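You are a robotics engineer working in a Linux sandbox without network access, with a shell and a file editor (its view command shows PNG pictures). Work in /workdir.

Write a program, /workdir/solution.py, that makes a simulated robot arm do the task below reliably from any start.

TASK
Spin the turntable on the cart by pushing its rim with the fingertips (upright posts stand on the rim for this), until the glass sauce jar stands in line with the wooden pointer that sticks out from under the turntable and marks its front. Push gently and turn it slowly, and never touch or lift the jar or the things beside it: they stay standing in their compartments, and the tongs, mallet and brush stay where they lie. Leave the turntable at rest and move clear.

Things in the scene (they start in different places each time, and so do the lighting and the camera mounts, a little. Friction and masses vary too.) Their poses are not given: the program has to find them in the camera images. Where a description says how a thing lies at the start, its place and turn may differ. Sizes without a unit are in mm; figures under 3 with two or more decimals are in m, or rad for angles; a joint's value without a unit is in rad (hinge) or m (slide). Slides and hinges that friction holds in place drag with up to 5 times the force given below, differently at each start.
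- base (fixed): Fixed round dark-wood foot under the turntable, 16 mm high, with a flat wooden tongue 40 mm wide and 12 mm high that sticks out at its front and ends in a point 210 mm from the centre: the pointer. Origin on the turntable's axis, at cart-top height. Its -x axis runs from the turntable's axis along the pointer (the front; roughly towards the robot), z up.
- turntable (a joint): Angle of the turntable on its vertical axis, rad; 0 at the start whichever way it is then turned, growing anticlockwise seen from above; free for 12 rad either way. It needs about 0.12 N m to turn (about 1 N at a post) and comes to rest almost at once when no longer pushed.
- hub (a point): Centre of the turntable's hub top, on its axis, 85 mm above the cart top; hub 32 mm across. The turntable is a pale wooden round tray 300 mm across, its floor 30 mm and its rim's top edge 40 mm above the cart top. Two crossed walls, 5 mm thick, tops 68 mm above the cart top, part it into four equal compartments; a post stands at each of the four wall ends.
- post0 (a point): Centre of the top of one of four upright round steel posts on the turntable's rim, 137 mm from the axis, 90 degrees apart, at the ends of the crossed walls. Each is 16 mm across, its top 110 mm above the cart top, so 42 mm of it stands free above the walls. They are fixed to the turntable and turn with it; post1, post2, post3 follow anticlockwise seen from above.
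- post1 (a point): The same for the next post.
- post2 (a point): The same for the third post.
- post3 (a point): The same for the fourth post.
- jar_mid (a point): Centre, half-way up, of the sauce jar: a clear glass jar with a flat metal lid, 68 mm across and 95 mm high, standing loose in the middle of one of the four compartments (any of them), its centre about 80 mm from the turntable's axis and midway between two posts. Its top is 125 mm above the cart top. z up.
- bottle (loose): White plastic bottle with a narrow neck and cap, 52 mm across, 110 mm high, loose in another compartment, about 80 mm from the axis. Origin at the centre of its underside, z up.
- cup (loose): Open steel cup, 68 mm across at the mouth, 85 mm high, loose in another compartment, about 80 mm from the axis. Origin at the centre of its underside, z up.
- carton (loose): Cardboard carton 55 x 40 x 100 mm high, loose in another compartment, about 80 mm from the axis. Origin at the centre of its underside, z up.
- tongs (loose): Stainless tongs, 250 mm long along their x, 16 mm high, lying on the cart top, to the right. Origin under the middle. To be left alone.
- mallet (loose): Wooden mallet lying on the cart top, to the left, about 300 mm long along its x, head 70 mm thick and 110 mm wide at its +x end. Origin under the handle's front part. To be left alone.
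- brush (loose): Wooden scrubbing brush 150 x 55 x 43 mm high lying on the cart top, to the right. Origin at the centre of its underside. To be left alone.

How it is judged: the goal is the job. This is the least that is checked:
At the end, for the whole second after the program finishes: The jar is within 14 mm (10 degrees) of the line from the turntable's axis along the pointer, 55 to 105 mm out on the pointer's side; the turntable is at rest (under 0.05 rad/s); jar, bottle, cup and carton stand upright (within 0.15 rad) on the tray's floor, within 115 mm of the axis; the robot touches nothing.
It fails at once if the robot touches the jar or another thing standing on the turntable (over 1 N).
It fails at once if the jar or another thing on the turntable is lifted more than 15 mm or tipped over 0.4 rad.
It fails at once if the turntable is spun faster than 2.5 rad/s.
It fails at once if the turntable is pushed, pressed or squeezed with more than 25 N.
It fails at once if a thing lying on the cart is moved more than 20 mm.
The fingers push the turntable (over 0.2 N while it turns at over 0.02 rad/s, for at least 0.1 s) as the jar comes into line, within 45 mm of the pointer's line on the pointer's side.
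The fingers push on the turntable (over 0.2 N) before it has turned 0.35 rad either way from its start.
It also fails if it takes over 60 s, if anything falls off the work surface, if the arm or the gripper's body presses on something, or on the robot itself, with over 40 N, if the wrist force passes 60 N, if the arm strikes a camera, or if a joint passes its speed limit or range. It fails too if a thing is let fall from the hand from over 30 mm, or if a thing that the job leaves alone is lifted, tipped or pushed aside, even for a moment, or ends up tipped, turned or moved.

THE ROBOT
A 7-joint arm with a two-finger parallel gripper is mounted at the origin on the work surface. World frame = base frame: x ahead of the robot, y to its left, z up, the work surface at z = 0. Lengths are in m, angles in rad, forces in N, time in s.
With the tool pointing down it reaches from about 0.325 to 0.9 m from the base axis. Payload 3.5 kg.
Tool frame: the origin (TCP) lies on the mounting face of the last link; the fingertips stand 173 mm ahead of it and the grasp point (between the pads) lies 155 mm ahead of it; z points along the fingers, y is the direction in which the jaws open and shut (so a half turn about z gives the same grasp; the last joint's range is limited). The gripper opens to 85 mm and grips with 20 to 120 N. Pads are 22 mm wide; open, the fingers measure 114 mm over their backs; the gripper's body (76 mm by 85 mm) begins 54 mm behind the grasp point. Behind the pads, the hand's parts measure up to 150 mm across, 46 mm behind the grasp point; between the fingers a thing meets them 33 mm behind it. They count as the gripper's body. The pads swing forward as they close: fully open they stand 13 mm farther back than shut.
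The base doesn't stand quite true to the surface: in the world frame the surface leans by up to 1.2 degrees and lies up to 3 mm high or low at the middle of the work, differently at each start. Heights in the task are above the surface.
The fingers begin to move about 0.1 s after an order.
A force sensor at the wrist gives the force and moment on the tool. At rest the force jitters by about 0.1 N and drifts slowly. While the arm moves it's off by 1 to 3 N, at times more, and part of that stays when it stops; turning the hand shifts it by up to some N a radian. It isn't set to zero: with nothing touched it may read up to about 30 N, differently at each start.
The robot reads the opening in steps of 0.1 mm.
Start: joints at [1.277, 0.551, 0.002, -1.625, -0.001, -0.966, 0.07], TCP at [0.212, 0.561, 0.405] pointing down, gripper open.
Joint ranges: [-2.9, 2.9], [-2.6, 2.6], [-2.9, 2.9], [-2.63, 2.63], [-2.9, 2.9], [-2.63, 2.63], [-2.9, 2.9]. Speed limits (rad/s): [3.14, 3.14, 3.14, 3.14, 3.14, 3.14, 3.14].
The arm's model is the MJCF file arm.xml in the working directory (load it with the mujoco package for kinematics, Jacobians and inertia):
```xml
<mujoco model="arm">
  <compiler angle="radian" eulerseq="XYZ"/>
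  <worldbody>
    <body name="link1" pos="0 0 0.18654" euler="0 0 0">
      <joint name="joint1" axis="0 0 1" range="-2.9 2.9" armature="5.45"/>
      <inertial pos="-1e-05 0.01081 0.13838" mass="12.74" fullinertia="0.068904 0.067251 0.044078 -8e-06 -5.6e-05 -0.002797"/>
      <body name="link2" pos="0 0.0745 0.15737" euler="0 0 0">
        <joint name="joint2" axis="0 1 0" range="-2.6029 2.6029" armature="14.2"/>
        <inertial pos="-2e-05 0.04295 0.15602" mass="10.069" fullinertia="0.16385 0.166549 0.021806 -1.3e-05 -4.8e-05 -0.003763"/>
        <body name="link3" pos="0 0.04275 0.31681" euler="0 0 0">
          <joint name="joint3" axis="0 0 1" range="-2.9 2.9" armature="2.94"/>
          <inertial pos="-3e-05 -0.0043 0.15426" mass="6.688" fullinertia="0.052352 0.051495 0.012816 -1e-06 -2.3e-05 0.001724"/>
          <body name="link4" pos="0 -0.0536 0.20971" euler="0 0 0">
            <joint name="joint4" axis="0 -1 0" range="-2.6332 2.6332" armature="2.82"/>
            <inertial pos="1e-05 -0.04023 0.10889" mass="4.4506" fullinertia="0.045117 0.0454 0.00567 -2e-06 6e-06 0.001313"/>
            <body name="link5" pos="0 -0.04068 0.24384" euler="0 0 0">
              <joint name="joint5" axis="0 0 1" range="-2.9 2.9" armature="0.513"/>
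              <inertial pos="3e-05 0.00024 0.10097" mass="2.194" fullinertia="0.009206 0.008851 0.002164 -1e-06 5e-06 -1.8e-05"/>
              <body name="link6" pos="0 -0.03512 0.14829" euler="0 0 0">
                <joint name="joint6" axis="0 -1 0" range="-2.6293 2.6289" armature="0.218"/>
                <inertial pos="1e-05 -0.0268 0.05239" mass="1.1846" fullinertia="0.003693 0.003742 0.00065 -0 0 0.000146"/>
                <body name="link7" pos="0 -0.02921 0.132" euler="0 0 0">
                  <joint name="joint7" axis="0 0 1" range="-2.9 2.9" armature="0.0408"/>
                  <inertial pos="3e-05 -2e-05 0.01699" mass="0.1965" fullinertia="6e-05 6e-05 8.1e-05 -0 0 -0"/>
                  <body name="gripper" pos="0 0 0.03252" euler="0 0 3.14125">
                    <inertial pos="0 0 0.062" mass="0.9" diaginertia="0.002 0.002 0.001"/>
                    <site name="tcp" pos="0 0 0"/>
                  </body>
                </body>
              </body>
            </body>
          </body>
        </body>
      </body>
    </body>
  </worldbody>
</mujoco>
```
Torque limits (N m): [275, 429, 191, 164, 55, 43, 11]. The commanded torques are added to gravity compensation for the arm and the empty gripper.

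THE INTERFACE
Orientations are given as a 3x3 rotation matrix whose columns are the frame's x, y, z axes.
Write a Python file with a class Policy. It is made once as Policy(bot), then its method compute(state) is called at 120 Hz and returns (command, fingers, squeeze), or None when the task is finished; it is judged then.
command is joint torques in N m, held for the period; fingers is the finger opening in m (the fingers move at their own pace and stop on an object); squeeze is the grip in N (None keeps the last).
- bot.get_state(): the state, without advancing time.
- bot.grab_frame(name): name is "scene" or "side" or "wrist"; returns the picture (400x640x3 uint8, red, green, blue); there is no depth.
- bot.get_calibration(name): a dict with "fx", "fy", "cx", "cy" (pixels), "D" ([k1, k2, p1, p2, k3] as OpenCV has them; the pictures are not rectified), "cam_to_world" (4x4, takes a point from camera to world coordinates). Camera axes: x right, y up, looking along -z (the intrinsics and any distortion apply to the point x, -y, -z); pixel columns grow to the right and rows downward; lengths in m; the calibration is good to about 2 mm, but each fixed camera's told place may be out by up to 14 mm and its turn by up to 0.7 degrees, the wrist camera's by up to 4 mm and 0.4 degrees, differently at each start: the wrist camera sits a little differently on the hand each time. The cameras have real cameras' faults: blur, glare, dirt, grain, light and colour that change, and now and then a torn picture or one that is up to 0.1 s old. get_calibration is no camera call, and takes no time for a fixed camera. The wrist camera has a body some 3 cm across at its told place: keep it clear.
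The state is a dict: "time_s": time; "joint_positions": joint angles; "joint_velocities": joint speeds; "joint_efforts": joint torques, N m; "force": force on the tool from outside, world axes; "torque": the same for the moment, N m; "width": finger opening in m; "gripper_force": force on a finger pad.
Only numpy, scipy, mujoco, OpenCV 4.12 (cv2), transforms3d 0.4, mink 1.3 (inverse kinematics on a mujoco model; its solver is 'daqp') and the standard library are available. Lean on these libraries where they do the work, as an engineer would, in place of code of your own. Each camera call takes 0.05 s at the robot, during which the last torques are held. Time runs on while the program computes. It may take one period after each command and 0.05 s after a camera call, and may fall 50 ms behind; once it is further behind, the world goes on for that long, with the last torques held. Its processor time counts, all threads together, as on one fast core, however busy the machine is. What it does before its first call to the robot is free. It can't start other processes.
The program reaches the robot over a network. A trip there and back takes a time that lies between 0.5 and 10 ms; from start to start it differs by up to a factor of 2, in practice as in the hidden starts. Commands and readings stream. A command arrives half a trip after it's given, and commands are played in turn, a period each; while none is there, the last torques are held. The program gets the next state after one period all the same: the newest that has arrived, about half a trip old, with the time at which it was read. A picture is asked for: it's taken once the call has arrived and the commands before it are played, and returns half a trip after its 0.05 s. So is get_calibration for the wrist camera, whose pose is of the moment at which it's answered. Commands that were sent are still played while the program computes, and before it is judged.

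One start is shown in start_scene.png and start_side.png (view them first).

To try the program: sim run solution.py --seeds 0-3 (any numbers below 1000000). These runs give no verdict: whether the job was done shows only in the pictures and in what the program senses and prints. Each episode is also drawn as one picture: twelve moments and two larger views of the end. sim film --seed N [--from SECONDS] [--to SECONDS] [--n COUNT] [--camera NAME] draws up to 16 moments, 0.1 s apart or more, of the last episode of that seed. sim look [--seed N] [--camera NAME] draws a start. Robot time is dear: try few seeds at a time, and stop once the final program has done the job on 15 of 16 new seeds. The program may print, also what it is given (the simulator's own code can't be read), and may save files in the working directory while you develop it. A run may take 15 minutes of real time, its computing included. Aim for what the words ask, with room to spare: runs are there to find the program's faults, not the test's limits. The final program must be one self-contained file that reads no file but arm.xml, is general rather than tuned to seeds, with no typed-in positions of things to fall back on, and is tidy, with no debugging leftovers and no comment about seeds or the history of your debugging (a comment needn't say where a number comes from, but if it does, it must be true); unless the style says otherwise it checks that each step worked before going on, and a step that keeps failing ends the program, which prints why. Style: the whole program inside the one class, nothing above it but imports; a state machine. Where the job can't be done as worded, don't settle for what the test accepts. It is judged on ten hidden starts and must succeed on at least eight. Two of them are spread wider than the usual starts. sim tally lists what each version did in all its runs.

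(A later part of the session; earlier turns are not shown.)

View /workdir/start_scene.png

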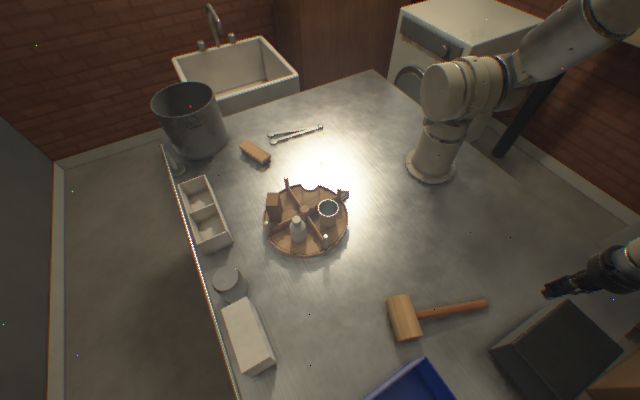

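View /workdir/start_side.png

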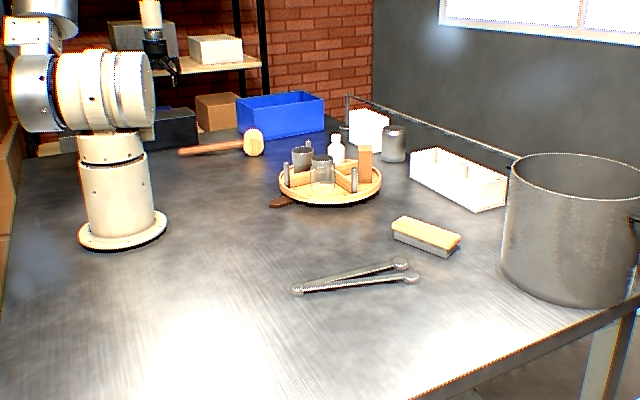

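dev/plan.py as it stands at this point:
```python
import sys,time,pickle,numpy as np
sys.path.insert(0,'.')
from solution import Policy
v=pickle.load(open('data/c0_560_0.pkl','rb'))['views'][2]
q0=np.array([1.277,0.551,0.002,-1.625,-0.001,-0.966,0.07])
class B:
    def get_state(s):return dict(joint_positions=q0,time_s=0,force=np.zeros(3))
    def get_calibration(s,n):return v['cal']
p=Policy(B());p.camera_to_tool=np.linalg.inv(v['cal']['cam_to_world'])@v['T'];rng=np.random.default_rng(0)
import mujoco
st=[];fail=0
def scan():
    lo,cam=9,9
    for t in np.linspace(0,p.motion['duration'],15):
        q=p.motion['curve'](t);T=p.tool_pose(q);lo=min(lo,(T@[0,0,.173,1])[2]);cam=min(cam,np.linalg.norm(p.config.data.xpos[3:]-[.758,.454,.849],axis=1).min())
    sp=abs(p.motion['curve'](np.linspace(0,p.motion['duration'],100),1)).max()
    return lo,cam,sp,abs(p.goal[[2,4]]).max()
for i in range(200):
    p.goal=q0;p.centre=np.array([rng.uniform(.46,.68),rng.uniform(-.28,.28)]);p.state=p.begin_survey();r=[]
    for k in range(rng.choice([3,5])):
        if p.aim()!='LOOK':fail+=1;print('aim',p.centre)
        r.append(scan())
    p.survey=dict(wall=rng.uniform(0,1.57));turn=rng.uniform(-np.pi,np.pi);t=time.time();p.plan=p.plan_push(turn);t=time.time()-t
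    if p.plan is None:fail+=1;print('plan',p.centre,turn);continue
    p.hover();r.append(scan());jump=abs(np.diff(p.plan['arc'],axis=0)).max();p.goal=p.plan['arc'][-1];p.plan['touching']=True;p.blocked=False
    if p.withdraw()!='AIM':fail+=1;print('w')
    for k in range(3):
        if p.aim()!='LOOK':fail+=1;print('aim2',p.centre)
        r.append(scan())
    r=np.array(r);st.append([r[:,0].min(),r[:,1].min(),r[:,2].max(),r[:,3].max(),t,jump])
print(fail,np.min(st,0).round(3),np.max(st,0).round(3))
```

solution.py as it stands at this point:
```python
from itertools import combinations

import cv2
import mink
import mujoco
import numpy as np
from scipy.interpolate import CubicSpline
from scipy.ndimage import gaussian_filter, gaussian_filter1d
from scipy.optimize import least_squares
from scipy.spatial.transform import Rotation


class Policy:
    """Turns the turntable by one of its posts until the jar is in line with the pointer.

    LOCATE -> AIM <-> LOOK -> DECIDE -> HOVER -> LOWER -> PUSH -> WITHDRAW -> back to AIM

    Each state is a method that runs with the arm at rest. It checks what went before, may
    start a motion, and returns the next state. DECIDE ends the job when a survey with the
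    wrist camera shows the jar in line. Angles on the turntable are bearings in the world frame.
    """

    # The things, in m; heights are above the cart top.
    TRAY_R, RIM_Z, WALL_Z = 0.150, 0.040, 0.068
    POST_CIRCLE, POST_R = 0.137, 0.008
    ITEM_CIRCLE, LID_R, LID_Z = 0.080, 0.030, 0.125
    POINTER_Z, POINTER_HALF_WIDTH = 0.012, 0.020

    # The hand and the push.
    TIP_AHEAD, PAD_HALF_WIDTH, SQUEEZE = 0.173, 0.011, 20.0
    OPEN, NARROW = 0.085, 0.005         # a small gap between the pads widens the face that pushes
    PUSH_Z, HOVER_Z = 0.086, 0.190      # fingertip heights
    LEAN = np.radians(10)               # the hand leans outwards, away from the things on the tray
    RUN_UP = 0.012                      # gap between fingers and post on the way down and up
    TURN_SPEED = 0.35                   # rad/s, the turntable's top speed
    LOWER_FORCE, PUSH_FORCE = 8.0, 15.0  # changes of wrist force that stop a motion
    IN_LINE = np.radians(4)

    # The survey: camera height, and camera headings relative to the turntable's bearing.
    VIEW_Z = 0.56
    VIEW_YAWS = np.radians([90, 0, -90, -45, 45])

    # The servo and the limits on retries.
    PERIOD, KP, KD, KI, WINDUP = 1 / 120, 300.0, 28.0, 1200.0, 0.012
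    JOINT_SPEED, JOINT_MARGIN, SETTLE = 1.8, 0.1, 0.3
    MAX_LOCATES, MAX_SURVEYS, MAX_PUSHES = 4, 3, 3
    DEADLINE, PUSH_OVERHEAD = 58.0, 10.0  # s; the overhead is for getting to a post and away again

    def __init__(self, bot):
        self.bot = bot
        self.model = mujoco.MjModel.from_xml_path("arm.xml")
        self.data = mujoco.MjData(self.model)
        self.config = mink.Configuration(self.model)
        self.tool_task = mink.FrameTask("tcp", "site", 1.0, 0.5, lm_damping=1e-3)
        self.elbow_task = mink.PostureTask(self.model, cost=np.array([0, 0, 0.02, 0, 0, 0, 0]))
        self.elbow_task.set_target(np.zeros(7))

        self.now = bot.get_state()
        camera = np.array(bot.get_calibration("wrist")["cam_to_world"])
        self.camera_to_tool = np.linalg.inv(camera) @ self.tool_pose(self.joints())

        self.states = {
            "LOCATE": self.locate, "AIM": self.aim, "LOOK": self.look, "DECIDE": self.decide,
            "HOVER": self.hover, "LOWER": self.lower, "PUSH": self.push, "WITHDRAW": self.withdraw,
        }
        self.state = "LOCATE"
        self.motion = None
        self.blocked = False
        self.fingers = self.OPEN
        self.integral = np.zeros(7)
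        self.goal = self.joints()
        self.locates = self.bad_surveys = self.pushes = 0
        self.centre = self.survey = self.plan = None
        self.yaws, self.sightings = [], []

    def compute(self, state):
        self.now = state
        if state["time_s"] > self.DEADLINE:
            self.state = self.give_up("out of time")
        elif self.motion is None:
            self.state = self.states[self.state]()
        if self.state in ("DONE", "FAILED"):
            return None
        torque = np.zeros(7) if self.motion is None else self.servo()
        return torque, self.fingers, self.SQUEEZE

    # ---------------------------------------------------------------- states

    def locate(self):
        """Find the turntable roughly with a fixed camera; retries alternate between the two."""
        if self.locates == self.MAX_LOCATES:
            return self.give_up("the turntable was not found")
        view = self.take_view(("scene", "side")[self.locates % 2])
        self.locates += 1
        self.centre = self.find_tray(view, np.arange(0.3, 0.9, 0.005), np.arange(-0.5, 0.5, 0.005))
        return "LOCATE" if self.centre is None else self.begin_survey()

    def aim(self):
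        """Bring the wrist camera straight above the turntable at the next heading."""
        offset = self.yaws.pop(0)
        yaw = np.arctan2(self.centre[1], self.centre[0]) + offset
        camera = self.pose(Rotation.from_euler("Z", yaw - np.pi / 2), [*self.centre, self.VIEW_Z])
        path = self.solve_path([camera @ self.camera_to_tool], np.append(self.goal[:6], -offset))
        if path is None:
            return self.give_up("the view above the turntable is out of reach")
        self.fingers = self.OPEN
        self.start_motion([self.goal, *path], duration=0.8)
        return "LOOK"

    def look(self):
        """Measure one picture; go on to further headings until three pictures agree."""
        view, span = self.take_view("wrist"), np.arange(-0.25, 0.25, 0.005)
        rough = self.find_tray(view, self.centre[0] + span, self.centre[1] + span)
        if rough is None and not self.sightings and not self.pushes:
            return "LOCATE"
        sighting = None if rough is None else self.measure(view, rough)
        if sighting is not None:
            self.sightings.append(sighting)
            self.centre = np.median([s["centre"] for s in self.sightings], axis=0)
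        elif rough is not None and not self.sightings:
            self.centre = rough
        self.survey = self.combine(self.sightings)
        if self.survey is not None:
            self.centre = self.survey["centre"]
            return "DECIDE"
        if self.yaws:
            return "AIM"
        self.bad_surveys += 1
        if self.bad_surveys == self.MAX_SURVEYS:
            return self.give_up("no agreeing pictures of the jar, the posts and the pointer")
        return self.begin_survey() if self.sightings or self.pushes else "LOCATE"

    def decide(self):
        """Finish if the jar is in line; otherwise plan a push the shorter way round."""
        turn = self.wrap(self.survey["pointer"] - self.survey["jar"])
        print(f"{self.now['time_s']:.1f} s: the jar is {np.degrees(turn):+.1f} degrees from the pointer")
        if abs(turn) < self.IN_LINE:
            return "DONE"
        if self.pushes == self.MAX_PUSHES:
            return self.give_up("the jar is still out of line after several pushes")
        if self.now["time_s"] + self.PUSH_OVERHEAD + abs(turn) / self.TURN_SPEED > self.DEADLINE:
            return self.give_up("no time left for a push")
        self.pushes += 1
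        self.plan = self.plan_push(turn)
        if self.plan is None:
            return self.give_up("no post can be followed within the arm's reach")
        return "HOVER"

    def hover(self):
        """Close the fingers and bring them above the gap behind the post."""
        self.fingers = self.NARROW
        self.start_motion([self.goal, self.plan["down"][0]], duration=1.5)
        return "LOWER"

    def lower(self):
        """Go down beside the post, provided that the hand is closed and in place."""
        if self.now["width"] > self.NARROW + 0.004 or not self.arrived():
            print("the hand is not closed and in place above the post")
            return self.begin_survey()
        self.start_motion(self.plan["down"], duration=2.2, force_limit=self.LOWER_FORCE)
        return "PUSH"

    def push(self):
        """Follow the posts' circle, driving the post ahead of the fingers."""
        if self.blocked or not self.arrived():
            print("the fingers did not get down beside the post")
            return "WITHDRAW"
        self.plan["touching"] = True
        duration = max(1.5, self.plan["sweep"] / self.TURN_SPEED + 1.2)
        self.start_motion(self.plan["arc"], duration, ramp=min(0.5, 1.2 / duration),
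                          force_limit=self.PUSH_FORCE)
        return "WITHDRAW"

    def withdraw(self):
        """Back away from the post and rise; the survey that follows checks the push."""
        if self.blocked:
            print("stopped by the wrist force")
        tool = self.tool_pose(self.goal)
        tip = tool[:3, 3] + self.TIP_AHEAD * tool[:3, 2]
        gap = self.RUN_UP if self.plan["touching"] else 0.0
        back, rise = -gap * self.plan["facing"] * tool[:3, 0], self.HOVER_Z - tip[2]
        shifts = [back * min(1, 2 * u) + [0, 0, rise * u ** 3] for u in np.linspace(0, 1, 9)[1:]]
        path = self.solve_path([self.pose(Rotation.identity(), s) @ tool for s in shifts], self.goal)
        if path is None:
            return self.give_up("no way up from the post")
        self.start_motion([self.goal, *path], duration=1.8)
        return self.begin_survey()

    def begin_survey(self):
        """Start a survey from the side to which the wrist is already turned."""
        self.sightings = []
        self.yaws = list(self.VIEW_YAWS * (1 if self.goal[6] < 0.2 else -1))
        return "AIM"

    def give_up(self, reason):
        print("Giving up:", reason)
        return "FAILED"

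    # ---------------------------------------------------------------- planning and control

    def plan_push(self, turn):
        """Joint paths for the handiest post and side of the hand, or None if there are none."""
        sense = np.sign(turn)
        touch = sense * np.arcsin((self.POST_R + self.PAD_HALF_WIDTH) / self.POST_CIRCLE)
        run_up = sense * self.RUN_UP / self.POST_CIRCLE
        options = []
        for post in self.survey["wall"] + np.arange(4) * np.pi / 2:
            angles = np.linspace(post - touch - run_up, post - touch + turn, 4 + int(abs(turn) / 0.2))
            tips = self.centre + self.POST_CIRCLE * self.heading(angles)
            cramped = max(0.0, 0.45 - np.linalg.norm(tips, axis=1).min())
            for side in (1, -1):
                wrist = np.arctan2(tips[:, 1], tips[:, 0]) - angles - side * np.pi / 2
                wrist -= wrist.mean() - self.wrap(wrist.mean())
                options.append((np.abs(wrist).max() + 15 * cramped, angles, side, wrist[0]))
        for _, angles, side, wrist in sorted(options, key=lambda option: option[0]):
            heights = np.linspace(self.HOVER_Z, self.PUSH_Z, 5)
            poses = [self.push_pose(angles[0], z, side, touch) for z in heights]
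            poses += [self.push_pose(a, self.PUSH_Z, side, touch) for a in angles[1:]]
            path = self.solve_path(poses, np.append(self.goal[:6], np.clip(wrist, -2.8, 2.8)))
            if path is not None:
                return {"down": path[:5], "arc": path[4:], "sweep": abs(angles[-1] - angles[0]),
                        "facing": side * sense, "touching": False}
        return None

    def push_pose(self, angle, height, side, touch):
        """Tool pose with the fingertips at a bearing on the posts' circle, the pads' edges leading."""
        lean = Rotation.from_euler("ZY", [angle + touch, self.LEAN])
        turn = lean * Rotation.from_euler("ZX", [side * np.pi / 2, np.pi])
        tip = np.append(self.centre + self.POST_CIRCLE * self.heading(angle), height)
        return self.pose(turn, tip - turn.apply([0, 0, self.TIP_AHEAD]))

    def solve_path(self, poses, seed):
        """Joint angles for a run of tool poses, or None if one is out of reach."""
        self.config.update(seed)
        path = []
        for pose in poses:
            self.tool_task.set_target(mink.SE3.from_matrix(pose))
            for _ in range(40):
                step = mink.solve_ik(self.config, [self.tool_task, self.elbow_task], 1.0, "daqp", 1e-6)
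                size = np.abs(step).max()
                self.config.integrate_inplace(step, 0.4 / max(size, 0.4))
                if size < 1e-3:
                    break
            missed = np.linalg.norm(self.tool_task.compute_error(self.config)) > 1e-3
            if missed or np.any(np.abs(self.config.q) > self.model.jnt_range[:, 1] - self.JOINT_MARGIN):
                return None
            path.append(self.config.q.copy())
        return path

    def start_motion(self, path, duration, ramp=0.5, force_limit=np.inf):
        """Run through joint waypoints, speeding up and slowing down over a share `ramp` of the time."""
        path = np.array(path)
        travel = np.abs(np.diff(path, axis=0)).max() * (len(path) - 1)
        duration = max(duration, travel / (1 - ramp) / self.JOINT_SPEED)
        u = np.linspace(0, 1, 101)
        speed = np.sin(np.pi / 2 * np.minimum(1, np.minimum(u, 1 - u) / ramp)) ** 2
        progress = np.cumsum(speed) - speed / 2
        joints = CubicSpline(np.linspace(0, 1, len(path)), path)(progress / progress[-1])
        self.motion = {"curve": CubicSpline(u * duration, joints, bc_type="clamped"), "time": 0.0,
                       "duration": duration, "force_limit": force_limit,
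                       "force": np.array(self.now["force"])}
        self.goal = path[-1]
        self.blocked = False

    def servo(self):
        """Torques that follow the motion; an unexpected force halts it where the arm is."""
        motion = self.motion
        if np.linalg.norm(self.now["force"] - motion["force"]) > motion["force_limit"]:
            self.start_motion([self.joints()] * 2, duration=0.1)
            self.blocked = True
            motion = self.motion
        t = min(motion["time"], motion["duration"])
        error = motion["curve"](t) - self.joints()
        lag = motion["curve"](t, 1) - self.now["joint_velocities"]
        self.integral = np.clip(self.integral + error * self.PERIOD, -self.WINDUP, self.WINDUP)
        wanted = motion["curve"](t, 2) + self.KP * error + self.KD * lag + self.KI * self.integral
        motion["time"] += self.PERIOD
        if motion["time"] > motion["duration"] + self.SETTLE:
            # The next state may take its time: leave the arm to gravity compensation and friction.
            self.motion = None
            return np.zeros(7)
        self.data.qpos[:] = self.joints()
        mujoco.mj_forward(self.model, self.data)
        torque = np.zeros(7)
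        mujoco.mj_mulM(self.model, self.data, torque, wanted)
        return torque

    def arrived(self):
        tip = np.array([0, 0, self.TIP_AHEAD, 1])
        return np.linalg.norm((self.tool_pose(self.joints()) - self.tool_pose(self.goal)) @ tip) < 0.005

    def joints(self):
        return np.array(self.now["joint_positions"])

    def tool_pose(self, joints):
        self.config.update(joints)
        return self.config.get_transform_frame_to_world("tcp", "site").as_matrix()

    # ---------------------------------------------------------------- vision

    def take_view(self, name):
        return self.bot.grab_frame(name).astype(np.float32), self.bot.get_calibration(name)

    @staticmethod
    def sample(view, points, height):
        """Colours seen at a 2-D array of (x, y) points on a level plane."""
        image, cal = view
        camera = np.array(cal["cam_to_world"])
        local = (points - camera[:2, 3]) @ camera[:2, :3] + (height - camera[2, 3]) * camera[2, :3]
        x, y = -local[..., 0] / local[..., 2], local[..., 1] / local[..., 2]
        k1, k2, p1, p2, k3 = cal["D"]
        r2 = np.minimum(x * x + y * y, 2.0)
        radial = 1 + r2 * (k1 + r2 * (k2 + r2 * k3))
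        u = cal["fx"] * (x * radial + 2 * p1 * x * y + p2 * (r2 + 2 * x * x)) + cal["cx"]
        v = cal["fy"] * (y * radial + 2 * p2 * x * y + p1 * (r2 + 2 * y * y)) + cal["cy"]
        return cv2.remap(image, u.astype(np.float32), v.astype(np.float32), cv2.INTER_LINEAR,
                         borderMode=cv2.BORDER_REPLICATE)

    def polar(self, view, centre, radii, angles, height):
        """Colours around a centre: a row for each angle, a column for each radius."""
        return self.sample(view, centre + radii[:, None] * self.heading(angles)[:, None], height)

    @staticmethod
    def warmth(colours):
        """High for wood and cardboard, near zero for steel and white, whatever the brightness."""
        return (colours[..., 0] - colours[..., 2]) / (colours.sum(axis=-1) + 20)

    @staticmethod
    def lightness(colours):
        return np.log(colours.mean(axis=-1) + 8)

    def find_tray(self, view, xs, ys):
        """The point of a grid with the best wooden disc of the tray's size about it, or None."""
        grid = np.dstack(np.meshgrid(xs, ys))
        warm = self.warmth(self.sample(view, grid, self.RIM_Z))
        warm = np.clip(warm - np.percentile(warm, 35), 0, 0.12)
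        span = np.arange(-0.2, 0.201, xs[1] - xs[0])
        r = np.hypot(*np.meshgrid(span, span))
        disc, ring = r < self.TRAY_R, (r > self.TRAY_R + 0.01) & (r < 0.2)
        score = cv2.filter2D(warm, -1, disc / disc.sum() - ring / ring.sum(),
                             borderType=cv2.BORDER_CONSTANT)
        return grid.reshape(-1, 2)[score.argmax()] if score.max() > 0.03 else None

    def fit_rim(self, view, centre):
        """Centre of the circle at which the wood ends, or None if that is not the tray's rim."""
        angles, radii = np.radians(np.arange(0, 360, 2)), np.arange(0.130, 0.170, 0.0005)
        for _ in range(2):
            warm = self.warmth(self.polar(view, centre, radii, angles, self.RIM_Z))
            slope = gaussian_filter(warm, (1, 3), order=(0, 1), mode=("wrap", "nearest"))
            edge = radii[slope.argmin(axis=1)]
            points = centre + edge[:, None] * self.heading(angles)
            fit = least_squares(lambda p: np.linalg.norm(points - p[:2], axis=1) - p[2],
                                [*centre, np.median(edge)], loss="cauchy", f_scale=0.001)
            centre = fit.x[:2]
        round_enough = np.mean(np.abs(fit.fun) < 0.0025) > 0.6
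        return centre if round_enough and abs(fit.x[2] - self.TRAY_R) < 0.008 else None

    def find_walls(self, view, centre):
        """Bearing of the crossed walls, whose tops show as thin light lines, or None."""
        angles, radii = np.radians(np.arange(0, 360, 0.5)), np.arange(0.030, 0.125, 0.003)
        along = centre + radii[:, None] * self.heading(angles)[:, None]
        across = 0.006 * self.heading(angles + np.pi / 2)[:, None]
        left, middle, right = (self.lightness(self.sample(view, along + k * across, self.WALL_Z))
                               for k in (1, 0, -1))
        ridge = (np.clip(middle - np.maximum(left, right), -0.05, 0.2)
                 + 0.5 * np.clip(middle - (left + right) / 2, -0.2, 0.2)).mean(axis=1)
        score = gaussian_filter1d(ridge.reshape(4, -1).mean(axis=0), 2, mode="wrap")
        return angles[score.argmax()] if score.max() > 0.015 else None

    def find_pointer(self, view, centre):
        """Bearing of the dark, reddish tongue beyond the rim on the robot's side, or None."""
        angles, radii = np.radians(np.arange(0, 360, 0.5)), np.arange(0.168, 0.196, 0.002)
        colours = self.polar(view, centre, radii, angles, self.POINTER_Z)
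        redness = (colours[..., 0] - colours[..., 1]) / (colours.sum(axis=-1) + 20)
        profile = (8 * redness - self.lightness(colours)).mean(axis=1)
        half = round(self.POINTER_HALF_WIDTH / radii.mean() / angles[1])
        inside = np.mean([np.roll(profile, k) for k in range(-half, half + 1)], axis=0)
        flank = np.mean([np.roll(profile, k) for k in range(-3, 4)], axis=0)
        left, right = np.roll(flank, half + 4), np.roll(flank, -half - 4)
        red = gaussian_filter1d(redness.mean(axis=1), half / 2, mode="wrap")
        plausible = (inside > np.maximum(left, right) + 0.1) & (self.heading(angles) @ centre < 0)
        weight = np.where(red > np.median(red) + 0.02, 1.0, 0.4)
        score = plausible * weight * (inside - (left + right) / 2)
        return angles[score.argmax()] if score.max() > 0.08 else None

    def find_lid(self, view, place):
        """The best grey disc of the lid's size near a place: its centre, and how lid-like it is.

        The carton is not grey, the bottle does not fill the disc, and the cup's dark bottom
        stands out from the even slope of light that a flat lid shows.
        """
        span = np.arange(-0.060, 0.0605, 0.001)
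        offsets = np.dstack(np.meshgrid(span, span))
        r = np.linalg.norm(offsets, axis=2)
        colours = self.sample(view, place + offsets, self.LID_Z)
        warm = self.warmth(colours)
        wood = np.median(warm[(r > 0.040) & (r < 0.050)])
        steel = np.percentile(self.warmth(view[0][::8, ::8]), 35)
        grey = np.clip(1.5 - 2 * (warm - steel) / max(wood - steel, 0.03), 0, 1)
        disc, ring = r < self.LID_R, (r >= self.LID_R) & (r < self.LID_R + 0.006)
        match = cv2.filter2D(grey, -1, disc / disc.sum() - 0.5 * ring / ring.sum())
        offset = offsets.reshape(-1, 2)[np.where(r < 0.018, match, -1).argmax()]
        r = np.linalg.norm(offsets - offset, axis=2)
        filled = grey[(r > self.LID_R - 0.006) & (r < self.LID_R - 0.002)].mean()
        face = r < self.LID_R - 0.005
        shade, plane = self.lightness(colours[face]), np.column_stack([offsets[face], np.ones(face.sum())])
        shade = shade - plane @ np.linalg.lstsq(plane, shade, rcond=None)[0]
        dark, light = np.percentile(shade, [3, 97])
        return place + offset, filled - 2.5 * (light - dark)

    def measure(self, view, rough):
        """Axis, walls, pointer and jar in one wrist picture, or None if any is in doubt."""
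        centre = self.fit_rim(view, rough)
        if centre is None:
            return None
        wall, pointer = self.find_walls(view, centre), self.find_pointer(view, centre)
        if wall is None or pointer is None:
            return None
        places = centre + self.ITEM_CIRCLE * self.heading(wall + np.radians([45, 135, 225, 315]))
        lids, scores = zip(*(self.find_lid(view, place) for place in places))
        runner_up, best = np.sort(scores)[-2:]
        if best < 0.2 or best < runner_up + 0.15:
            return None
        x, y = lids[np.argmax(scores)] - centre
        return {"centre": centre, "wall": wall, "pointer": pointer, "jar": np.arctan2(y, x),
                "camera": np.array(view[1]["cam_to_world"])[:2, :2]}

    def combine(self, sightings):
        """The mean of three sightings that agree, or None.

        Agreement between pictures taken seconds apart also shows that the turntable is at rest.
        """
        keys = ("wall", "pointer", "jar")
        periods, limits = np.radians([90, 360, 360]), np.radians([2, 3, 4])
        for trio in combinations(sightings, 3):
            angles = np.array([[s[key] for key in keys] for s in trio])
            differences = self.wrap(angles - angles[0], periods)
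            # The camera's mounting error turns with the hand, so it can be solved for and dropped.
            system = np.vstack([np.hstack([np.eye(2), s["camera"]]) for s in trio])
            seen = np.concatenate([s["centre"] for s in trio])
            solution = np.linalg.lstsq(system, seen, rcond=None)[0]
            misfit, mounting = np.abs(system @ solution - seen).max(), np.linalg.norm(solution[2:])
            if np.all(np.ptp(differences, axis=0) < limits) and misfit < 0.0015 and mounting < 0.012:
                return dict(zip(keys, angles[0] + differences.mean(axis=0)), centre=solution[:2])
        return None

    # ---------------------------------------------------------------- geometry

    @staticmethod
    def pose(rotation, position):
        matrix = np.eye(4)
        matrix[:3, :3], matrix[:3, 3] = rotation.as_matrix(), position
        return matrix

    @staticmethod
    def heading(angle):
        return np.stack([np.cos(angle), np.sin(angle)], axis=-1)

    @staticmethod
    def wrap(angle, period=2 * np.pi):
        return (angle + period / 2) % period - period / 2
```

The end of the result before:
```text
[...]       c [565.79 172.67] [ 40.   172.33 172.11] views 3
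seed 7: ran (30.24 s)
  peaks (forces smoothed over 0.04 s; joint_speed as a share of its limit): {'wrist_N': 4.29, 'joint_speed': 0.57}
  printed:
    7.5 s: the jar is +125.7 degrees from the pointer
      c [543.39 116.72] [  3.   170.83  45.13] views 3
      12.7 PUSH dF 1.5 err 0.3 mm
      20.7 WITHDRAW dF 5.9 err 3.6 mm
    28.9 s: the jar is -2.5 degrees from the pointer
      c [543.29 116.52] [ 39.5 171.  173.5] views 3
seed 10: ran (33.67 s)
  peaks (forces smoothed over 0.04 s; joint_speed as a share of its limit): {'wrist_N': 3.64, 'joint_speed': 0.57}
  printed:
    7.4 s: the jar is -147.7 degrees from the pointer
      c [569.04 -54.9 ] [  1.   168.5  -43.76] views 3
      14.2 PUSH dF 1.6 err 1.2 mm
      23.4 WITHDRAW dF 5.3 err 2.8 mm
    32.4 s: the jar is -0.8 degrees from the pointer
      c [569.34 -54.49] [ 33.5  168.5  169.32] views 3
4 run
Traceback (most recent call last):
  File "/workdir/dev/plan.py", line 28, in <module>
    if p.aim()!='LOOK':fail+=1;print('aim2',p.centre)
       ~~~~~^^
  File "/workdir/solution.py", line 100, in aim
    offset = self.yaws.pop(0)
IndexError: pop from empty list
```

```bash
cd /workdir; sed -i "s/fail+=1;print('w')/fail+=1;print('w',p.centre,turn,p.goal.round(2),p.config.q.round(2),p.tool_task.compute_error(p.config));continue/" dev/plan.py; python dev/plan.py
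```

```text
Giving up: no way up from the post
w [ 0.58767312 -0.11273017] 2.7778786000458915 [-0.26  0.55  0.   -2.43 -1.55  0.04 -0.23] [-0.39  0.45  0.   -2.3  -2.89  0.23  0.98] [ 4.94471461e-10 -6.65531964e-10  7.95339462e-10 -2.93974538e-09
  8.12104346e-09 -1.06735479e-09]
1 [0.19  0.201 1.799 0.301 0.005 0.033] [0.19  0.391 1.799 0.335 0.033 0.761]
```

```bash
cd /workdir; python - <<'E'
s=open('solution.py').read()
def R(a,b):
    global s
    assert s.count(a)==1,a
    s=s.replace(a,b)
R("max(0.0, 0.45 - np","max(0.0, self.ROOMY - np")
R("np.abs(wrist).max() + 15 * cramped","np.abs(wrist).max() + 30 * cramped")
R("            if path is not None:\n","            if path is not None and max(q[5] for q in path) < -self.WRIST_BEND:\n")
R("    IN_LINE =","    ROOMY, WRIST_BEND = 0.52, 0.15      # nearer the base the wrist straightens towards its singularity\n    IN_LINE =")
R("self.plan = self.plan_push(turn)\n","self.plan = self.plan_push(turn) or self.plan_push(turn / 2)\n")
R("plan a push the shorter way round.","plan a push the shorter way, whole or half.")
open('solution.py','w').write(s)
E
sed -i "s/range(200)/range(500)/; s/if p.plan is None:fail+=1;print('plan',p.centre,turn);continue/if p.plan is None:fail+=1;print('plan',p.centre,turn,p.plan_push(turn\/2) is not None);continue/" dev/plan.py; python dev/plan.py
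```

```text
Giving up: no way up from the post
w [ 0.67303815 -0.24406128] -1.7048764096298785 [-0.32  1.39  0.   -0.22  0.03 -1.7   1.77] [-0.3   1.25 -0.   -0.37  0.04 -1.69  1.78] [-0.00438641 -0.0185972  -0.00623609 -0.00031318 -0.00114355  0.00017981]
Giving up: no way up from the post
w [ 0.54529509 -0.25311024] -3.066914859747584 [-0.68  0.8  -0.   -1.56  0.23 -0.83  2.76] [-0.68  0.73  0.   -1.49  0.21 -0.97  2.81] [-7.24786897e-12 -2.38126185e-12  2.24653629e-13  0.00000000e+00
  0.00000000e+00  0.00000000e+00]
Giving up: no way up from the post
w [ 0.47879687 -0.23404082] -3.1157070096112136 [-0.74  0.7  -0.   -1.82  0.28 -0.66  2.79] [-0.74  0.7   0.   -1.8   0.28 -0.68  2.8 ] [-1.11302523e-10  5.54432056e-11 -5.28788125e-12 -4.81486268e-10
  2.71113514e-10 -1.64526741e-10]
3 [0.19  0.201 1.799 0.301 0.004 0.025] [0.19  0.392 1.799 0.321 0.028 0.46 ]
```

```bash
cd /workdir; python - <<'E'
s=open('solution.py').read()
def R(a,b):
    global s
    assert s.count(a)==1,a
    s=s.replace(a,b)
R("            if path is not None and max(q[5] for q in path) < -self.WRIST_BEND:\n","            if path is not None and all(self.comfortable(q) for q in path):\n")
R("    ROOMY, WRIST_BEND = 0.52, 0.15      # nearer the base the wrist straightens towards its singularity\n","    ROOMY = 0.52                        # nearer the base the wrist straightens towards its singularity\n")
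R('''    def push_pose(''','''    @staticmethod
    def comfortable(joints):
        """Elbow and wrist are bent and the last joint has room, so the hand can also rise again."""
        return joints[3] < -0.8 and joints[5] < -0.15 and abs(joints[6]) < 2.7

    def push_pose(''')
open('solution.py','w').write(s)
E
python dev/plan.py; cat solution.py; awk 'length>110' solution.py
```

```text
plan [0.66571593 0.17687799] -2.930568260297326 True
plan [0.66403326 0.26203867] 3.0234376056325463 False
plan [ 0.67058624 -0.19669215] 2.4500373544500818 True
plan [ 0.64255688 -0.27442545] -2.64754555936766 True
plan [0.67868589 0.15746668] 2.372084074409254 True
plan [0.67600223 0.19252271] 3.013973045327825 True
plan [0.67134627 0.05816701] 2.0905279026622567 True
plan [ 0.67620807 -0.0399128 ] -3.0502248890798143 True
plan [0.66066316 0.2477219 ] -2.3727346827452918 True
plan [0.65964976 0.14148261] -3.1175853829079725 True
plan [ 0.62887576 -0.23545113] 2.232737189048132 True
plan [0.66575919 0.10349362] 2.5808707062667757 True
plan [ 0.64849626 -0.23629019] -2.1057233659403662 True
plan [ 0.65947086 -0.27252123] 2.3405156232524797 True
plan [ 0.67125451 -0.260874  ] 2.0907992468525523 True
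plan [0.653089   0.08822513] -2.94196061922661 True
plan [ 0.6649452  -0.10021738] 2.9024222080200968 True
plan [ 0.66385563 -0.09657679] -2.4932754457779693 True
plan [0.6792091  0.08631902] -2.970763386433591 True
plan [0.61816918 0.2388366 ] 2.9563225147163195 True
plan [ 0.67957484 -0.23588897] 2.4786594540078477 True
plan [ 0.66843657 -0.17762195] 2.8103325266422 True
plan [ 0.65688594 -0.19404641] -2.844285265768534 True
plan [ 0.64442479 -0.1883373 ] 2.878955381607126 True
plan [0.66537779 0.20179836] 3.0462943507238878 True
plan [ 0.66117887 -0.2140891 ] 2.5666515199801143 True
plan [ 0.64345298 -0.09623819] -2.969074711660627 True
plan [ 0.61727495 -0.21810499] 3.084877234757581 True
plan [0.64941681 0.23565313] -2.9175896874502096 True
29 [0.19  0.201 1.799 0.301 0.005 0.025] [0.19  0.392 1.799 0.321 0.051 0.459]
from itertools import combinations

import cv2
import mink
import mujoco
import numpy as np
from scipy.interpolate import CubicSpline
from scipy.ndimage import gaussian_filter, gaussian_filter1d
from scipy.optimize import least_squares
from scipy.spatial.transform import Rotation


class Policy:
    """Turns the turntable by one of its posts until the jar is in line with the pointer.

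    LOCATE -> AIM <-> LOOK -> DECIDE -> HOVER -> LOWER -> PUSH -> WITHDRAW -> back to AIM

    Each state is a method that runs with the arm at rest. It checks what went before, may
    start a motion, and returns the next state. DECIDE ends the job when a survey with the
    wrist camera shows the jar in line. Angles on the turntable are bearings in the world frame.
    """

    # The things, in m; heights are above the cart top.
    TRAY_R, RIM_Z, WALL_Z = 0.150, 0.040, 0.068
    POST_CIRCLE, POST_R = 0.137, 0.008
    ITEM_CIRCLE, LID_R, LID_Z = 0.080, 0.030, 0.125
    POINTER_Z, POINTER_HALF_WIDTH = 0.012, 0.020

    # The hand and the push.
    TIP_AHEAD, PAD_HALF_WIDTH, SQUEEZE = 0.173, 0.011, 20.0
    OPEN, NARROW = 0.085, 0.005         # a small gap between the pads widens the face that pushes
    PUSH_Z, HOVER_Z = 0.086, 0.190      # fingertip heights
    LEAN = np.radians(10)               # the hand leans outwards, away from the things on the tray
    RUN_UP = 0.012                      # gap between fingers and post on the way down and up
    TURN_SPEED = 0.35                   # rad/s, the turntable's top speed
    LOWER_FORCE, PUSH_FORCE = 8.0, 15.0  # changes of wrist force that stop a motion
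    ROOMY = 0.52                        # nearer the base the wrist straightens towards its singularity
    IN_LINE = np.radians(4)

    # The survey: camera height, and camera headings relative to the turntable's bearing.
    VIEW_Z = 0.56
    VIEW_YAWS = np.radians([90, 0, -90, -45, 45])

    # The servo and the limits on retries.
    PERIOD, KP, KD, KI, WINDUP = 1 / 120, 300.0, 28.0, 1200.0, 0.012
    JOINT_SPEED, JOINT_MARGIN, SETTLE = 1.8, 0.1, 0.3
    MAX_LOCATES, MAX_SURVEYS, MAX_PUSHES = 4, 3, 3
    DEADLINE, PUSH_OVERHEAD = 58.0, 10.0  # s; the overhead is for getting to a post and away again

    def __init__(self, bot):
        self.bot = bot
        self.model = mujoco.MjModel.from_xml_path("arm.xml")
        self.data = mujoco.MjData(self.model)
        self.config = mink.Configuration(self.model)
        self.tool_task = mink.FrameTask("tcp", "site", 1.0, 0.5, lm_damping=1e-3)
        self.elbow_task = mink.PostureTask(self.model, cost=np.array([0, 0, 0.02, 0, 0, 0, 0]))
        self.elbow_task.set_target(np.zeros(7))

        self.now = bot.get_state()
        camera = np.array(bot.get_calibration("wrist")["cam_to_world"])
        self.camera_to_tool = np.linalg.inv(camera) @ self.tool_pose(self.joints())

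        self.states = {
            "LOCATE": self.locate, "AIM": self.aim, "LOOK": self.look, "DECIDE": self.decide,
            "HOVER": self.hover, "LOWER": self.lower, "PUSH": self.push, "WITHDRAW": self.withdraw,
        }
        self.state = "LOCATE"
        self.motion = None
        self.blocked = False
        self.fingers = self.OPEN
        self.integral = np.zeros(7)
        self.goal = self.joints()
        self.locates = self.bad_surveys = self.pushes = 0
        self.centre = self.survey = self.plan = None
        self.yaws, self.sightings = [], []

    def compute(self, state):
        self.now = state
        if state["time_s"] > self.DEADLINE:
            self.state = self.give_up("out of time")
        elif self.motion is None:
            self.state = self.states[self.state]()
        if self.state in ("DONE", "FAILED"):
            return None
        torque = np.zeros(7) if self.motion is None else self.servo()
        return torque, self.fingers, self.SQUEEZE

    # ---------------------------------------------------------------- states

    def locate(self):
        """Find the turntable roughly with a fixed camera; retries alternate between the two."""
        if self.locates == self.MAX_LOCATES:
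            return self.give_up("the turntable was not found")
        view = self.take_view(("scene", "side")[self.locates % 2])
        self.locates += 1
        self.centre = self.find_tray(view, np.arange(0.3, 0.9, 0.005), np.arange(-0.5, 0.5, 0.005))
        return "LOCATE" if self.centre is None else self.begin_survey()

    def aim(self):
        """Bring the wrist camera straight above the turntable at the next heading."""
        offset = self.yaws.pop(0)
        yaw = np.arctan2(self.centre[1], self.centre[0]) + offset
        camera = self.pose(Rotation.from_euler("Z", yaw - np.pi / 2), [*self.centre, self.VIEW_Z])
        path = self.solve_path([camera @ self.camera_to_tool], np.append(self.goal[:6], -offset))
        if path is None:
            return self.give_up("the view above the turntable is out of reach")
        self.fingers = self.OPEN
        self.start_motion([self.goal, *path], duration=0.8)
        return "LOOK"

    def look(self):
        """Measure one picture; go on to further headings until three pictures agree."""
        view, span = self.take_view("wrist"), np.arange(-0.25, 0.25, 0.005)
        rough = self.find_tray(view, self.centre[0] + span, self.centre[1] + span)
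        if rough is None and not self.sightings and not self.pushes:
            return "LOCATE"
        sighting = None if rough is None else self.measure(view, rough)
        if sighting is not None:
            self.sightings.append(sighting)
            self.centre = np.median([s["centre"] for s in self.sightings], axis=0)
        elif rough is not None and not self.sightings:
            self.centre = rough
        self.survey = self.combine(self.sightings)
        if self.survey is not None:
            self.centre = self.survey["centre"]
            return "DECIDE"
        if self.yaws:
            return "AIM"
        self.bad_surveys += 1
        if self.bad_surveys == self.MAX_SURVEYS:
            return self.give_up("no agreeing pictures of the jar, the posts and the pointer")
        return self.begin_survey() if self.sightings or self.pushes else "LOCATE"

    def decide(self):
        """Finish if the jar is in line; otherwise plan a push the shorter way, whole or half."""
        turn = self.wrap(self.survey["pointer"] - self.survey["jar"])
        print(f"{self.now['time_s']:.1f} s: the jar is {np.degrees(turn):+.1f} degrees from the pointer")
        if abs(turn) < self.IN_LINE:
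            return "DONE"
        if self.pushes == self.MAX_PUSHES:
            return self.give_up("the jar is still out of line after several pushes")
        if self.now["time_s"] + self.PUSH_OVERHEAD + abs(turn) / self.TURN_SPEED > self.DEADLINE:
            return self.give_up("no time left for a push")
        self.pushes += 1
        self.plan = self.plan_push(turn) or self.plan_push(turn / 2)
        if self.plan is None:
            return self.give_up("no post can be followed within the arm's reach")
        return "HOVER"

    def hover(self):
        """Close the fingers and bring them above the gap behind the post."""
        self.fingers = self.NARROW
        self.start_motion([self.goal, self.plan["down"][0]], duration=1.5)
        return "LOWER"

    def lower(self):
        """Go down beside the post, provided that the hand is closed and in place."""
        if self.now["width"] > self.NARROW + 0.004 or not self.arrived():
            print("the hand is not closed and in place above the post")
            return self.begin_survey()
        self.start_motion(self.plan["down"], duration=2.2, force_limit=self.LOWER_FORCE)
        return "PUSH"

    def push(self):
        """Follow the posts' circle, driving the post ahead of the fingers."""
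        if self.blocked or not self.arrived():
            print("the fingers did not get down beside the post")
            return "WITHDRAW"
        self.plan["touching"] = True
        duration = max(1.5, self.plan["sweep"] / self.TURN_SPEED + 1.2)
        self.start_motion(self.plan["arc"], duration, ramp=min(0.5, 1.2 / duration),
                          force_limit=self.PUSH_FORCE)
        return "WITHDRAW"

    def withdraw(self):
        """Back away from the post and rise; the survey that follows checks the push."""
        if self.blocked:
            print("stopped by the wrist force")
        tool = self.tool_pose(self.goal)
        tip = tool[:3, 3] + self.TIP_AHEAD * tool[:3, 2]
        gap = self.RUN_UP if self.plan["touching"] else 0.0
        back, rise = -gap * self.plan["facing"] * tool[:3, 0], self.HOVER_Z - tip[2]
        shifts = [back * min(1, 2 * u) + [0, 0, rise * u ** 3] for u in np.linspace(0, 1, 9)[1:]]
        path = self.solve_path([self.pose(Rotation.identity(), s) @ tool for s in shifts], self.goal)
        if path is None:
            return self.give_up("no way up from the post")
        self.start_motion([self.goal, *path], duration=1.8)
        return self.begin_survey()

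    def begin_survey(self):
        """Start a survey from the side to which the wrist is already turned."""
        self.sightings = []
        self.yaws = list(self.VIEW_YAWS * (1 if self.goal[6] < 0.2 else -1))
        return "AIM"

    def give_up(self, reason):
        print("Giving up:", reason)
        return "FAILED"

    # ---------------------------------------------------------------- planning and control

    def plan_push(self, turn):
        """Joint paths for the handiest post and side of the hand, or None if there are none."""
        sense = np.sign(turn)
        touch = sense * np.arcsin((self.POST_R + self.PAD_HALF_WIDTH) / self.POST_CIRCLE)
        run_up = sense * self.RUN_UP / self.POST_CIRCLE
        options = []
        for post in self.survey["wall"] + np.arange(4) * np.pi / 2:
            angles = np.linspace(post - touch - run_up, post - touch + turn, 4 + int(abs(turn) / 0.2))
            tips = self.centre + self.POST_CIRCLE * self.heading(angles)
            cramped = max(0.0, self.ROOMY - np.linalg.norm(tips, axis=1).min())
            for side in (1, -1):
                wrist = np.arctan2(tips[:, 1], tips[:, 0]) - angles - side * np.pi / 2
                wrist -= wrist.mean() - self.wrap(wrist.mean())
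                options.append((np.abs(wrist).max() + 30 * cramped, angles, side, wrist[0]))
        for _, angles, side, wrist in sorted(options, key=lambda option: option[0]):
            heights = np.linspace(self.HOVER_Z, self.PUSH_Z, 5)
            poses = [self.push_pose(angles[0], z, side, touch) for z in heights]
            poses += [self.push_pose(a, self.PUSH_Z, side, touch) for a in angles[1:]]
            path = self.solve_path(poses, np.append(self.goal[:6], np.clip(wrist, -2.8, 2.8)))
            if path is not None and all(self.comfortable(q) for q in path):
                return {"down": path[:5], "arc": path[4:], "sweep": abs(angles[-1] - angles[0]),
                        "facing": side * sense, "touching": False}
        return None

    @staticmethod
    def comfortable(joints):
        """Elbow and wrist are bent and the last joint has room, so the hand can also rise again."""
        return joints[3] < -0.8 and joints[5] < -0.15 and abs(joints[6]) < 2.7

    def push_pose(self, angle, height, side, touch):
        """Tool pose with the fingertips at a bearing on the posts' circle, the pads' edges leading."""
        lean = Rotation.from_euler("ZY", [angle + touch, self.LEAN])
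        turn = lean * Rotation.from_euler("ZX", [side * np.pi / 2, np.pi])
        tip = np.append(self.centre + self.POST_CIRCLE * self.heading(angle), height)
        return self.pose(turn, tip - turn.apply([0, 0, self.TIP_AHEAD]))

    def solve_path(self, poses, seed):
        """Joint angles for a run of tool poses, or None if one is out of reach."""
        self.config.update(seed)
        path = []
        for pose in poses:
            self.tool_task.set_target(mink.SE3.from_matrix(pose))
            for _ in range(40):
                step = mink.solve_ik(self.config, [self.tool_task, self.elbow_task], 1.0, "daqp", 1e-6)
                size = np.abs(step).max()
                self.config.integrate_inplace(step, 0.4 / max(size, 0.4))
                if size < 1e-3:
                    break
            missed = np.linalg.norm(self.tool_task.compute_error(self.config)) > 1e-3
            if missed or np.any(np.abs(self.config.q) > self.model.jnt_range[:, 1] - self.JOINT_MARGIN):
                return None
            path.append(self.config.q.copy())
        return path

    def start_motion(self, path, duration, ramp=0.5, force_limit=np.inf):
        """Run through joint waypoints, speeding up and slowing down over a share `ramp` of the time."""
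        path = np.array(path)
        travel = np.abs(np.diff(path, axis=0)).max() * (len(path) - 1)
        duration = max(duration, travel / (1 - ramp) / self.JOINT_SPEED)
        u = np.linspace(0, 1, 101)
        speed = np.sin(np.pi / 2 * np.minimum(1, np.minimum(u, 1 - u) / ramp)) ** 2
        progress = np.cumsum(speed) - speed / 2
        joints = CubicSpline(np.linspace(0, 1, len(path)), path)(progress / progress[-1])
        self.motion = {"curve": CubicSpline(u * duration, joints, bc_type="clamped"), "time": 0.0,
                       "duration": duration, "force_limit": force_limit,
                       "force": np.array(self.now["force"])}
        self.goal = path[-1]
        self.blocked = False

    def servo(self):
        """Torques that follow the motion; an unexpected force halts it where the arm is."""
        motion = self.motion
        if np.linalg.norm(self.now["force"] - motion["force"]) > motion["force_limit"]:
            self.start_motion([self.joints()] * 2, duration=0.1)
            self.blocked = True
            motion = self.motion
        t = min(motion["time"], motion["duration"])
        error = motion["curve"](t) - self.joints()
        lag = motion["curve"](t, 1) - self.now["joint_velocities"]
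        self.integral = np.clip(self.integral + error * self.PERIOD, -self.WINDUP, self.WINDUP)
        wanted = motion["curve"](t, 2) + self.KP * error + self.KD * lag + self.KI * self.integral
        motion["time"] += self.PERIOD
        if motion["time"] > motion["duration"] + self.SETTLE:
            # The next state may take its time: leave the arm to gravity compensation and friction.
            self.motion = None
            return np.zeros(7)
        self.data.qpos[:] = self.joints()
        mujoco.mj_forward(self.model, self.data)
        torque = np.zeros(7)
        mujoco.mj_mulM(self.model, self.data, torque, wanted)
        return torque

    def arrived(self):
        tip = np.array([0, 0, self.TIP_AHEAD, 1])
        return np.linalg.norm((self.tool_pose(self.joints()) - self.tool_pose(self.goal)) @ tip) < 0.005

    def joints(self):
        return np.array(self.now["joint_positions"])

    def tool_pose(self, joints):
        self.config.update(joints)
        return self.config.get_transform_frame_to_world("tcp", "site").as_matrix()

    # ---------------------------------------------------------------- vision

    def take_view(self, name):
        return self.bot.grab_frame(name).astype(np.float32), self.bot.get_calibration(name)

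    @staticmethod
    def sample(view, points, height):
        """Colours seen at a 2-D array of (x, y) points on a level plane."""
        image, cal = view
        camera = np.array(cal["cam_to_world"])
        local = (points - camera[:2, 3]) @ camera[:2, :3] + (height - camera[2, 3]) * camera[2, :3]
        x, y = -local[..., 0] / local[..., 2], local[..., 1] / local[..., 2]
        k1, k2, p1, p2, k3 = cal["D"]
        r2 = np.minimum(x * x + y * y, 2.0)
        radial = 1 + r2 * (k1 + r2 * (k2 + r2 * k3))
        u = cal["fx"] * (x * radial + 2 * p1 * x * y + p2 * (r2 + 2 * x * x)) + cal["cx"]
        v = cal["fy"] * (y * radial + 2 * p2 * x * y + p1 * (r2 + 2 * y * y)) + cal["cy"]
        return cv2.remap(image, u.astype(np.float32), v.astype(np.float32), cv2.INTER_LINEAR,
                         borderMode=cv2.BORDER_REPLICATE)

    def polar(self, view, centre, radii, angles, height):
        """Colours around a centre: a row for each angle, a column for each radius."""
        return self.sample(view, centre + radii[:, None] * self.heading(angles)[:, None], height)

    @staticmethod
    def warmth(colours):
        """High for wood and cardboard, near zero for steel and white, whatever the brightness."""
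        return (colours[..., 0] - colours[..., 2]) / (colours.sum(axis=-1) + 20)

    @staticmethod
    def lightness(colours):
        return np.log(colours.mean(axis=-1) + 8)

    def find_tray(self, view, xs, ys):
        """The point of a grid with the best wooden disc of the tray's size about it, or None."""
        grid = np.dstack(np.meshgrid(xs, ys))
        warm = self.warmth(self.sample(view, grid, self.RIM_Z))
        warm = np.clip(warm - np.percentile(warm, 35), 0, 0.12)
        span = np.arange(-0.2, 0.201, xs[1] - xs[0])
        r = np.hypot(*np.meshgrid(span, span))
        disc, ring = r < self.TRAY_R, (r > self.TRAY_R + 0.01) & (r < 0.2)
        score = cv2.filter2D(warm, -1, disc / disc.sum() - ring / ring.sum(),
                             borderType=cv2.BORDER_CONSTANT)
        return grid.reshape(-1, 2)[score.argmax()] if score.max() > 0.03 else None

    def fit_rim(self, view, centre):
        """Centre of the circle at which the wood ends, or None if that is not the tray's rim."""
        angles, radii = np.radians(np.arange(0, 360, 2)), np.arange(0.130, 0.170, 0.0005)
        for _ in range(2):
            warm = self.warmth(self.polar(view, centre, radii, angles, self.RIM_Z))
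            slope = gaussian_filter(warm, (1, 3), order=(0, 1), mode=("wrap", "nearest"))
            edge = radii[slope.argmin(axis=1)]
            points = centre + edge[:, None] * self.heading(angles)
            fit = least_squares(lambda p: np.linalg.norm(points - p[:2], axis=1) - p[2],
                                [*centre, np.median(edge)], loss="cauchy", f_scale=0.001)
            centre = fit.x[:2]
        round_enough = np.mean(np.abs(fit.fun) < 0.0025) > 0.6
        return centre if round_enough and abs(fit.x[2] - self.TRAY_R) < 0.008 else None

    def find_walls(self, view, centre):
        """Bearing of the crossed walls, whose tops show as thin light lines, or None."""
        angles, radii = np.radians(np.arange(0, 360, 0.5)), np.arange(0.030, 0.125, 0.003)
        along = centre + radii[:, None] * self.heading(angles)[:, None]
        across = 0.006 * self.heading(angles + np.pi / 2)[:, None]
        left, middle, right = (self.lightness(self.sample(view, along + k * across, self.WALL_Z))
                               for k in (1, 0, -1))
        ridge = (np.clip(middle - np.maximum(left, right), -0.05, 0.2)
                 + 0.5 * np.clip(middle - (left + right) / 2, -0.2, 0.2)).mean(axis=1)
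        score = gaussian_filter1d(ridge.reshape(4, -1).mean(axis=0), 2, mode="wrap")
        return angles[score.argmax()] if score.max() > 0.015 else None

    def find_pointer(self, view, centre):
        """Bearing of the dark, reddish tongue beyond the rim on the robot's side, or None."""
        angles, radii = np.radians(np.arange(0, 360, 0.5)), np.arange(0.168, 0.196, 0.002)
        colours = self.polar(view, centre, radii, angles, self.POINTER_Z)
        redness = (colours[..., 0] - colours[..., 1]) / (colours.sum(axis=-1) + 20)
        profile = (8 * redness - self.lightness(colours)).mean(axis=1)
        half = round(self.POINTER_HALF_WIDTH / radii.mean() / angles[1])
        inside = np.mean([np.roll(profile, k) for k in range(-half, half + 1)], axis=0)
        flank = np.mean([np.roll(profile, k) for k in range(-3, 4)], axis=0)
        left, right = np.roll(flank, half + 4), np.roll(flank, -half - 4)
        red = gaussian_filter1d(redness.mean(axis=1), half / 2, mode="wrap")
        plausible = (inside > np.maximum(left, right) + 0.1) & (self.heading(angles) @ centre < 0)
        weight = np.where(red > np.median(red) + 0.02, 1.0, 0.4)
        score = plausible * weight * (inside - (left + right) / 2)
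        return angles[score.argmax()] if score.max() > 0.08 else None

    def find_lid(self, view, place):
        """The best grey disc of the lid's size near a place: its centre, and how lid-like it is.

        The carton is not grey, the bottle does not fill the disc, and the cup's dark bottom
        stands out from the even slope of light that a flat lid shows.
        """
        span = np.arange(-0.060, 0.0605, 0.001)
        offsets = np.dstack(np.meshgrid(span, span))
        r = np.linalg.norm(offsets, axis=2)
        colours = self.sample(view, place + offsets, self.LID_Z)
        warm = self.warmth(colours)
        wood = np.median(warm[(r > 0.040) & (r < 0.050)])
        steel = np.percentile(self.warmth(view[0][::8, ::8]), 35)
        grey = np.clip(1.5 - 2 * (warm - steel) / max(wood - steel, 0.03), 0, 1)
        disc, ring = r < self.LID_R, (r >= self.LID_R) & (r < self.LID_R + 0.006)
        match = cv2.filter2D(grey, -1, disc / disc.sum() - 0.5 * ring / ring.sum())
        offset = offsets.reshape(-1, 2)[np.where(r < 0.018, match, -1).argmax()]
        r = np.linalg.norm(offsets - offset, axis=2)
        filled = grey[(r > self.LID_R - 0.006) & (r < self.LID_R - 0.002)].mean()
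        face = r < self.LID_R - 0.005
        shade, plane = self.lightness(colours[face]), np.column_stack([offsets[face], np.ones(face.sum())])
        shade = shade - plane @ np.linalg.lstsq(plane, shade, rcond=None)[0]
        dark, light = np.percentile(shade, [3, 97])
        return place + offset, filled - 2.5 * (light - dark)

    def measure(self, view, rough):
        """Axis, walls, pointer and jar in one wrist picture, or None if any is in doubt."""
        centre = self.fit_rim(view, rough)
        if centre is None:
            return None
        wall, pointer = self.find_walls(view, centre), self.find_pointer(view, centre)
        if wall is None or pointer is None:
            return None
        places = centre + self.ITEM_CIRCLE * self.heading(wall + np.radians([45, 135, 225, 315]))
        lids, scores = zip(*(self.find_lid(view, place) for place in places))
        runner_up, best = np.sort(scores)[-2:]
        if best < 0.2 or best < runner_up + 0.15:
            return None
        x, y = lids[np.argmax(scores)] - centre
        return {"centre": centre, "wall": wall, "pointer": pointer, "jar": np.arctan2(y, x),
                "camera": np.array(view[1]["cam_to_world"])[:2, :2]}

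    def combine(self, sightings):
        """The mean of three sightings that agree, or None.

        Agreement between pictures taken seconds apart also shows that the turntable is at rest.
        """
        keys = ("wall", "pointer", "jar")
        periods, limits = np.radians([90, 360, 360]), np.radians([2, 3, 4])
        for trio in combinations(sightings, 3):
            angles = np.array([[s[key] for key in keys] for s in trio])
            differences = self.wrap(angles - angles[0], periods)
            # The camera's mounting error turns with the hand, so it can be solved for and dropped.
            system = np.vstack([np.hstack([np.eye(2), s["camera"]]) for s in trio])
            seen = np.concatenate([s["centre"] for s in trio])
            solution = np.linalg.lstsq(system, seen, rcond=None)[0]
            misfit, mounting = np.abs(system @ solution - seen).max(), np.linalg.norm(solution[2:])
            if np.all(np.ptp(differences, axis=0) < limits) and misfit < 0.0015 and mounting < 0.012:
                return dict(zip(keys, angles[0] + differences.mean(axis=0)), centre=solution[:2])
        return None

    # ---------------------------------------------------------------- geometry

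    @staticmethod
    def pose(rotation, position):
        matrix = np.eye(4)
        matrix[:3, :3], matrix[:3, 3] = rotation.as_matrix(), position
        return matrix

    @staticmethod
    def heading(angle):
        return np.stack([np.cos(angle), np.sin(angle)], axis=-1)

    @staticmethod
    def wrap(angle, period=2 * np.pi):
        return (angle + period / 2) % period - period / 2
```

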